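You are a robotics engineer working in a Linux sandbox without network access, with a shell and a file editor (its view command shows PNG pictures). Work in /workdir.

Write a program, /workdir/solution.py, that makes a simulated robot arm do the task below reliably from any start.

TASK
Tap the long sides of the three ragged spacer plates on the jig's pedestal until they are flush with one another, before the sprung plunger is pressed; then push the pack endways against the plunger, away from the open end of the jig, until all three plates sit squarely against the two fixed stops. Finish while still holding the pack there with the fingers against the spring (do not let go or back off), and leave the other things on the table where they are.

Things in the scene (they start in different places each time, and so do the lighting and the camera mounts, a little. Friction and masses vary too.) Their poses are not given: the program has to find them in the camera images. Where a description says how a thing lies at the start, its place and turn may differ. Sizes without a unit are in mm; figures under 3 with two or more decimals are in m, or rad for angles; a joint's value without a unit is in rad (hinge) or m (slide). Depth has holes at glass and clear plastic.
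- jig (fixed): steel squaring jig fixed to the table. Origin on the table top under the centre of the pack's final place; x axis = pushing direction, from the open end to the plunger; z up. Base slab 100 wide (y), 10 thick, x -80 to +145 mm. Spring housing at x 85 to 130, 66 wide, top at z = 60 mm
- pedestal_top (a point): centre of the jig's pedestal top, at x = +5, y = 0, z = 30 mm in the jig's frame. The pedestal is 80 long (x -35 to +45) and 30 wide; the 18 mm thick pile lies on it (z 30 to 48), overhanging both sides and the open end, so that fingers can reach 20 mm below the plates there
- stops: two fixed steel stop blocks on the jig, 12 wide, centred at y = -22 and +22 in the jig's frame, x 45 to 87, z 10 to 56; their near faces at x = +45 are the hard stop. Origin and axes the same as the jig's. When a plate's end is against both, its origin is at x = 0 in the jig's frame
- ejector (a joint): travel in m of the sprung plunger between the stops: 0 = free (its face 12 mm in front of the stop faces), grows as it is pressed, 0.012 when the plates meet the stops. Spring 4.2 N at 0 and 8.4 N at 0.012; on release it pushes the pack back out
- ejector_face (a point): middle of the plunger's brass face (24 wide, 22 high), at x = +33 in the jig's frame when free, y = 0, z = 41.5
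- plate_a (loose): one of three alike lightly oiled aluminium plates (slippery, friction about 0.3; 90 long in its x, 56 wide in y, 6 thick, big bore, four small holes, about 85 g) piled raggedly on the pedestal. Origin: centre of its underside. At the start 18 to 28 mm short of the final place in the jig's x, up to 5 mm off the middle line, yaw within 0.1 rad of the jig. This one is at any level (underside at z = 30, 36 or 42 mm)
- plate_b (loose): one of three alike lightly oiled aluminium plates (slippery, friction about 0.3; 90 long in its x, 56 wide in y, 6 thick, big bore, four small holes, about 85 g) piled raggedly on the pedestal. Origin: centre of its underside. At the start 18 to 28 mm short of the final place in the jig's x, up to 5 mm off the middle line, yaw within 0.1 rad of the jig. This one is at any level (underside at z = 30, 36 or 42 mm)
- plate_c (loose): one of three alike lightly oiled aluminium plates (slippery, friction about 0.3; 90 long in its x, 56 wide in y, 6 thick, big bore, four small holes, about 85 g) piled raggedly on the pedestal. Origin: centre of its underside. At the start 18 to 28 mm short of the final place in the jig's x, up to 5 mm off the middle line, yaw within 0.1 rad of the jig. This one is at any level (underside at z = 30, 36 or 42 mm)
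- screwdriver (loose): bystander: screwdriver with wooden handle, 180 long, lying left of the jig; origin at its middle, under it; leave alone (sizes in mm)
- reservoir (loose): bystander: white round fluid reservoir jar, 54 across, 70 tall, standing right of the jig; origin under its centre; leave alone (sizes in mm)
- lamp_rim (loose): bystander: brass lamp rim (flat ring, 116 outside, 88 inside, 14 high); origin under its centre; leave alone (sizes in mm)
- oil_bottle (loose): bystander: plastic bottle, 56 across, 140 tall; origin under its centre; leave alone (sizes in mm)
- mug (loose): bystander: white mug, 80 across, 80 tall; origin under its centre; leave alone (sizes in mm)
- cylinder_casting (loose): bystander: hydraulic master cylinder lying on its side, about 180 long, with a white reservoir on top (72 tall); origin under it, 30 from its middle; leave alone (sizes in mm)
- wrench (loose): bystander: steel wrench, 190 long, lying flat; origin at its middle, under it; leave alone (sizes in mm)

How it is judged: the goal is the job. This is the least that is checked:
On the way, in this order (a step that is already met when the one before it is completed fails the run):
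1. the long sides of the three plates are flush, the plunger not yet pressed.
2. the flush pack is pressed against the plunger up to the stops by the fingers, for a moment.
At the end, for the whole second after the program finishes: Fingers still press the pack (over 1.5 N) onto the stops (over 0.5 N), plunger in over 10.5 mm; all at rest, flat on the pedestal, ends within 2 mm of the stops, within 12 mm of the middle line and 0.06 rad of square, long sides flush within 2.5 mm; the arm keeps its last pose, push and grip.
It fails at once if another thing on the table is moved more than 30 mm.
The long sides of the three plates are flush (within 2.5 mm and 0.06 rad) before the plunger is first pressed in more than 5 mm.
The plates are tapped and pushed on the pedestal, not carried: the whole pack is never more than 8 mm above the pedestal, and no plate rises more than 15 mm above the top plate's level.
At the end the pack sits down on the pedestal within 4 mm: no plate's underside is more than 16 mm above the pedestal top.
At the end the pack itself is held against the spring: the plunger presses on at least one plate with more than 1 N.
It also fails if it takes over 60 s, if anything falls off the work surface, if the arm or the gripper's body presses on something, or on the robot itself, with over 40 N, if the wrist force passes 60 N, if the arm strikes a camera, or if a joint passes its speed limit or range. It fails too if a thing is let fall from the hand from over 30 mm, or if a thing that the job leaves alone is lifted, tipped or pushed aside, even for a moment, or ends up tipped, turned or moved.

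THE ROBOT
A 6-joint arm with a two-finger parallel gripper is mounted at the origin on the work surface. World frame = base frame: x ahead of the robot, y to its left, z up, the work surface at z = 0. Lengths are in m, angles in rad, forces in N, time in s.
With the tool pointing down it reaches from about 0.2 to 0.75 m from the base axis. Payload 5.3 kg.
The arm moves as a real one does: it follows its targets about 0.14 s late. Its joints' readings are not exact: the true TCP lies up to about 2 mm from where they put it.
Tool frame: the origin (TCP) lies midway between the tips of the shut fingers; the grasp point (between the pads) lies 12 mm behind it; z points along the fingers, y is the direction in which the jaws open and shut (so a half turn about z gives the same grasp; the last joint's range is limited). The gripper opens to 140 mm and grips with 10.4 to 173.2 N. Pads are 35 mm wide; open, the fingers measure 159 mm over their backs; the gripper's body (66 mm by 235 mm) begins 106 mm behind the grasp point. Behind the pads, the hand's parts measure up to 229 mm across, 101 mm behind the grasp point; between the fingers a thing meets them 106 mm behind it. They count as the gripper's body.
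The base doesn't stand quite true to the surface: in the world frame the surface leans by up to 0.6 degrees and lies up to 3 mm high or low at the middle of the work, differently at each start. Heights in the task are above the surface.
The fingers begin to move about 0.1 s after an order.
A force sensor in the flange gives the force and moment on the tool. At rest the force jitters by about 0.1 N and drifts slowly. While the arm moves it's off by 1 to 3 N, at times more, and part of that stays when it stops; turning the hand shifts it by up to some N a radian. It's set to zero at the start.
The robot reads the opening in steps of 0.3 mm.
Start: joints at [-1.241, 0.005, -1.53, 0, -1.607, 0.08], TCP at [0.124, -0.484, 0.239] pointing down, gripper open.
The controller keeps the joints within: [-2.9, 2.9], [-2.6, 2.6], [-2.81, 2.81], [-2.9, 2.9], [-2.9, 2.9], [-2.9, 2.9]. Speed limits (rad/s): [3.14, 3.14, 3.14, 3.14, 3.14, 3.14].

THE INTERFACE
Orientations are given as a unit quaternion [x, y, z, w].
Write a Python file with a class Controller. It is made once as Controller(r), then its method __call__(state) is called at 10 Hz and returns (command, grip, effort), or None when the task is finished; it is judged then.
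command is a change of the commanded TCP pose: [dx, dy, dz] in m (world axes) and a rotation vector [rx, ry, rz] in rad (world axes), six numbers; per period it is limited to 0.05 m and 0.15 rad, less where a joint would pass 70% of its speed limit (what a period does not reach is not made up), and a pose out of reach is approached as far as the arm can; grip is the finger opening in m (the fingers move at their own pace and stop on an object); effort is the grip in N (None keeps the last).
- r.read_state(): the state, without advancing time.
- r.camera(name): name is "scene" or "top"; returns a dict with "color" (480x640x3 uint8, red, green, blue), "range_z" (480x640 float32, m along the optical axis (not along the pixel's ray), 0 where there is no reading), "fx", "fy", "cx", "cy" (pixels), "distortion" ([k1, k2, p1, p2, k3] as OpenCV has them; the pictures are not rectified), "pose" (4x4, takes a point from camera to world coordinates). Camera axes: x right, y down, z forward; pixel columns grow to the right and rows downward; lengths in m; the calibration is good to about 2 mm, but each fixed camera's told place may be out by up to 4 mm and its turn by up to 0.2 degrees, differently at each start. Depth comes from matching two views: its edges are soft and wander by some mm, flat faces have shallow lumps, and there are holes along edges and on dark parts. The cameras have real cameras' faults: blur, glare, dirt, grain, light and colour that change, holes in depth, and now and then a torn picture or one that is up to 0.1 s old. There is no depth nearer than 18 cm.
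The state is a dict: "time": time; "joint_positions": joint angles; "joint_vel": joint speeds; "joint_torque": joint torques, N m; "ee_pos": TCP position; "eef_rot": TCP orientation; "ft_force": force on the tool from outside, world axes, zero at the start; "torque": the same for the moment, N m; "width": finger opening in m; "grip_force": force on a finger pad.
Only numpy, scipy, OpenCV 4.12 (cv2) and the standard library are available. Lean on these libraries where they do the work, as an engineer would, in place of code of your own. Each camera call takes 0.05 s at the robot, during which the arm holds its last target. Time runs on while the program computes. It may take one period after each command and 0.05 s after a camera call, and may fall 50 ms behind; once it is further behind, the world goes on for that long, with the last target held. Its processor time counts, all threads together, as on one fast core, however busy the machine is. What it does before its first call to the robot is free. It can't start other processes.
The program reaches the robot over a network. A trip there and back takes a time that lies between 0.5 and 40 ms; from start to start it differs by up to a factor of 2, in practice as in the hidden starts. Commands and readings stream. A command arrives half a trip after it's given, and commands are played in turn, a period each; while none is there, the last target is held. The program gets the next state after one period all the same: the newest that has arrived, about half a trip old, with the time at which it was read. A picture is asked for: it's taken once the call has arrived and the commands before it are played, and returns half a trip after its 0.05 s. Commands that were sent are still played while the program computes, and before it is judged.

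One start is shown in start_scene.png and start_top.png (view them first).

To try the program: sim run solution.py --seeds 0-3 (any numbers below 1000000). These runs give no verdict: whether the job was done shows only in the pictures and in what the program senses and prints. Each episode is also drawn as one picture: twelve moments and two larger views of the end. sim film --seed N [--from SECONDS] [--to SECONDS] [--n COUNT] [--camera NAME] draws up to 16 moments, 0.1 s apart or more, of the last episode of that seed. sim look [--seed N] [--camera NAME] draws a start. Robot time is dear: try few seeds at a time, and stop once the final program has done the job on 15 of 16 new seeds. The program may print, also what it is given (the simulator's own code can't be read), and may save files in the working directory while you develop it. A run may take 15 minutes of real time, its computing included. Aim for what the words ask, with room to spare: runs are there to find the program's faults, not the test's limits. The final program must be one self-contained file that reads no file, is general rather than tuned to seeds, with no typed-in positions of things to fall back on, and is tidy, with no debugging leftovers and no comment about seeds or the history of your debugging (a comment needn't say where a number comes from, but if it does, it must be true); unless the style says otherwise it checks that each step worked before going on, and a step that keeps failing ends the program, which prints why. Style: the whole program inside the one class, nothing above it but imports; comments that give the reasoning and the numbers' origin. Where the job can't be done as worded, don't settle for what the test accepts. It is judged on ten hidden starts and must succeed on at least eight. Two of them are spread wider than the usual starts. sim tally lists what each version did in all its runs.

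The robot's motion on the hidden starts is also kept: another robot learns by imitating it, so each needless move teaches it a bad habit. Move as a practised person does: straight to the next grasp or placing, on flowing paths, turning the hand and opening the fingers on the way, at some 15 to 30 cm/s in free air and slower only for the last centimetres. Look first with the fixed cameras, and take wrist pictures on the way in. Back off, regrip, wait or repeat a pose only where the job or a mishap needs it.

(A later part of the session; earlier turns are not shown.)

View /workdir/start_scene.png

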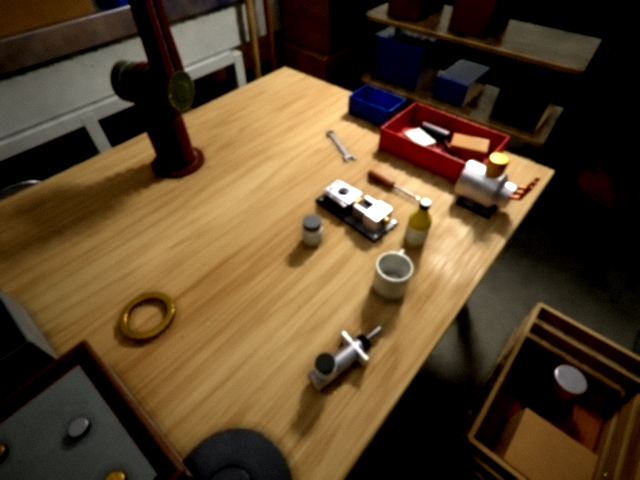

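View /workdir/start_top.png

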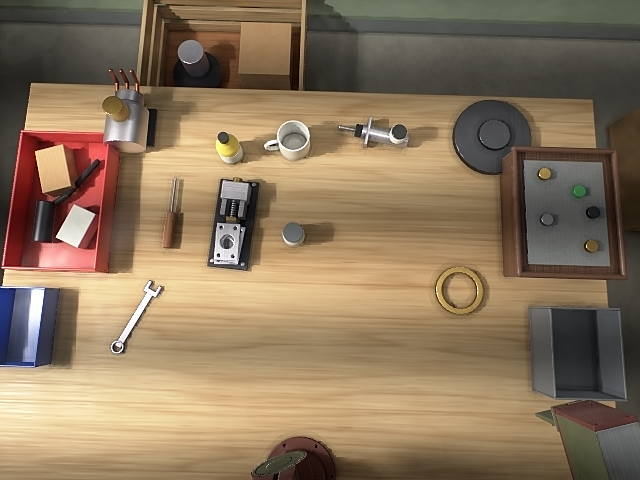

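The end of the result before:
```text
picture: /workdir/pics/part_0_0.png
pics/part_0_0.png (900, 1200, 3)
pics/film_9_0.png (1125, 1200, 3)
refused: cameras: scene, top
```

```bash
cd /workdir; python3 -c "
import cv2,numpy as np
a=cv2.imread('pics/part_0_0.png')
o=[cv2.resize(a[y+160:y+280,x+175:x+295],None,fx=6,fy=6,interpolation=cv2.INTER_CUBIC) for y in(0,450) for x in(0,600)]
cv2.imwrite('a.png',np.vstack([np.hstack(o[:2]),np.hstack(o[2:])]))"
```

View /workdir/a.png

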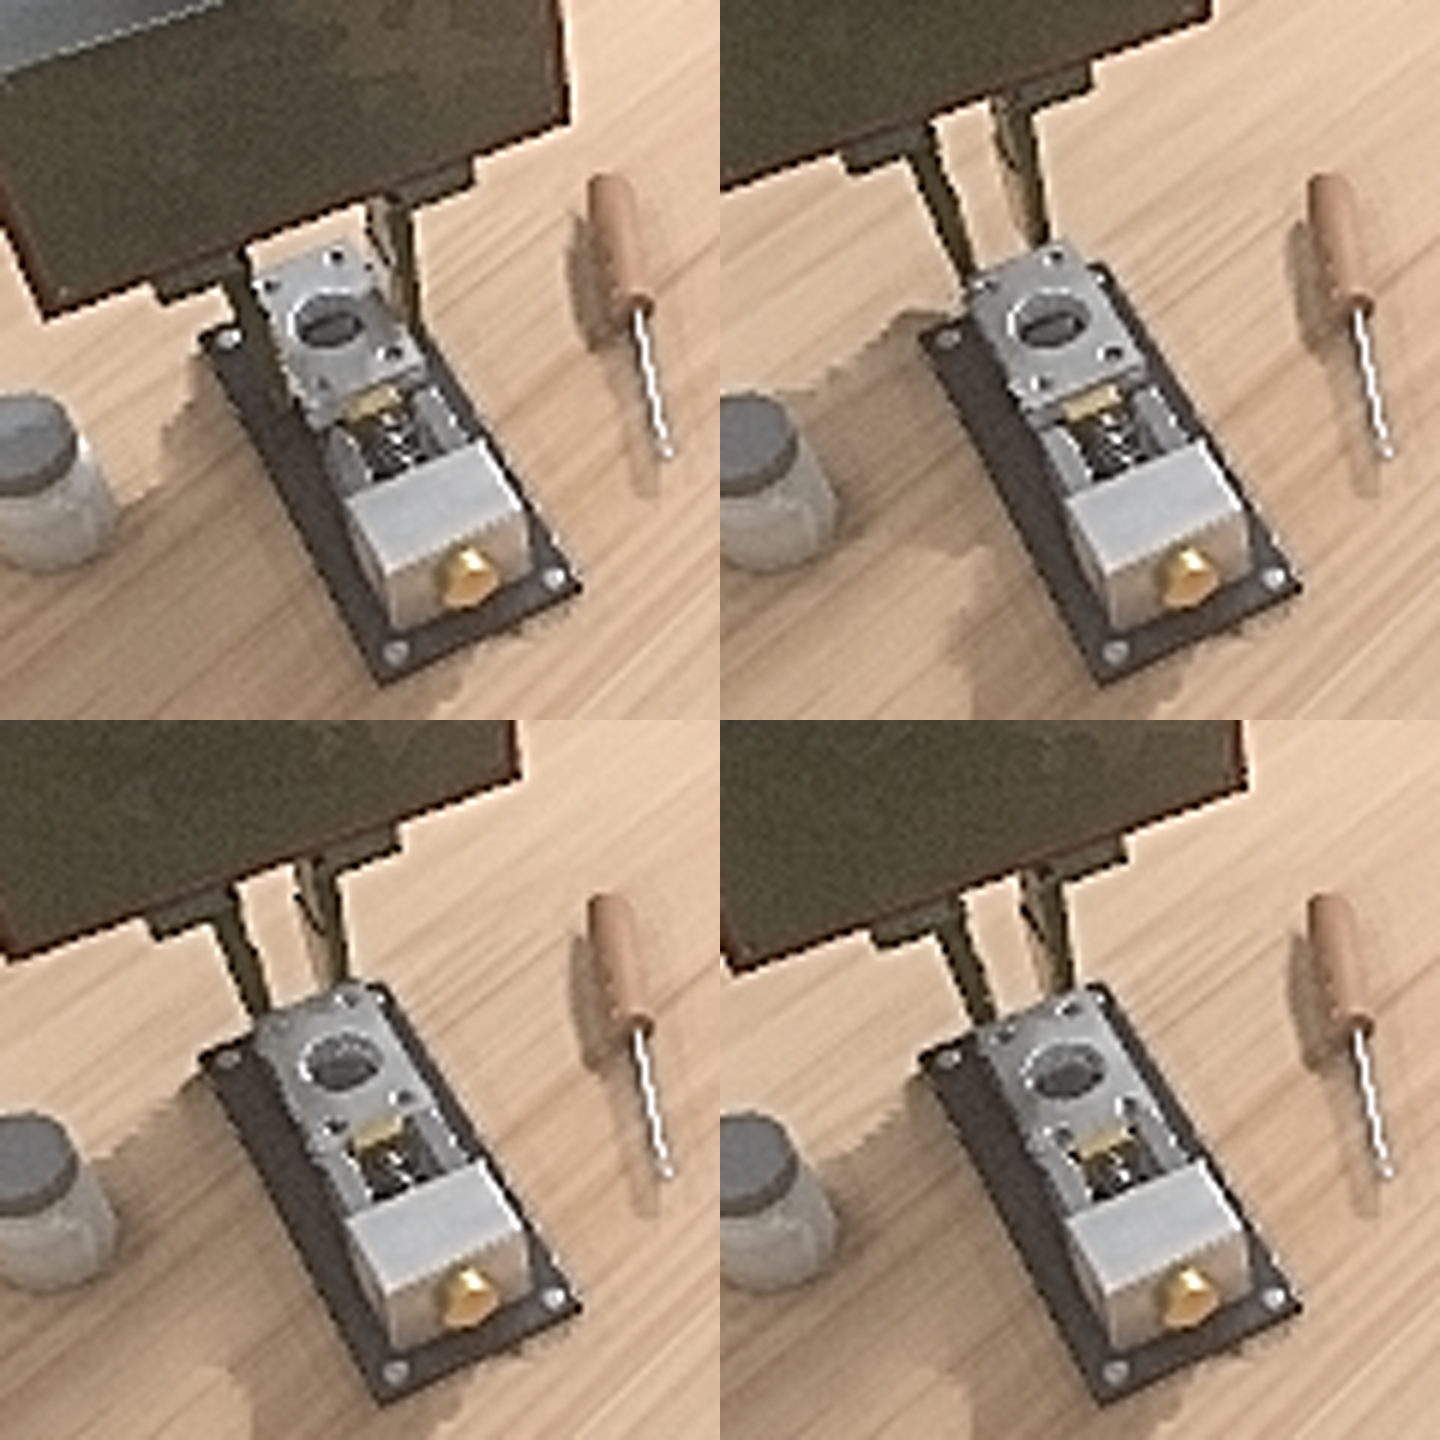

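```bash
cd /workdir; cat solution.py > prof.py; cat >> prof.py <<'E'

_B=Controller
class Controller(_B):
    def run(s):
        s.jig=np.zeros(3)
        P=s.robot.camera('scene')['pose']
        R=np.c_[P[:3,0],-P[:3,2],P[:3,1]]
        p=P[:3,3]+P[:3,2]*.30+P[:3,1]*.03
        yield from s.move([p],.12,Rotation.from_matrix(R),0.10)
        yield from s.hold(3)
        print(s.state,p)
E
sim run prof.py --seeds 0; sim film --seed 0 --from 6.9 --to 7 --n 1
```

```text
seed 0: ran (8.59 s)
  peaks (forces smoothed over 0.04 s; joint_speed as a share of its limit): {'wrist_N': 1.7, 'joint_speed': 0.15}
  printed:
    {'time': 7.2667, 'joint_positions': array([-0.01975516,  0.37971042, -1.00256791, -0.68329117, -1.16582761,
           -0.64552829]), 'joint_vel': array([ 0.00222557,  0.00244496,  0.00317743,  0.00818713, -0.00523684,
           -0.00102411]), 'joint_torque': array([  7.56486254, -29.28161436,  42.59614552,  -0.98546132,
            -1.16243901,  -0.76542047]), 'ee_pos': array([ 0.84632678, -0.29339706,  0.4797214 ]), 'eef_rot': array([0.84613968, 0.3117729 , 0.15164155, 0.40478407]), 'ft_force': array([ -9.13166392, -11.45004937,  -2.9513694 ]), 'torque': array([ 1.10086922,  1.51087146, -0.30247048]), 'grip_force': 0.0, 'width': 0.10005} [ 0.84626122 -0.29270704  0.47863255]
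seed 0 drawn, picture: /workdir/pics/film_10_0.png
1 run
picture: /workdir/pics/part_1_0.png
```

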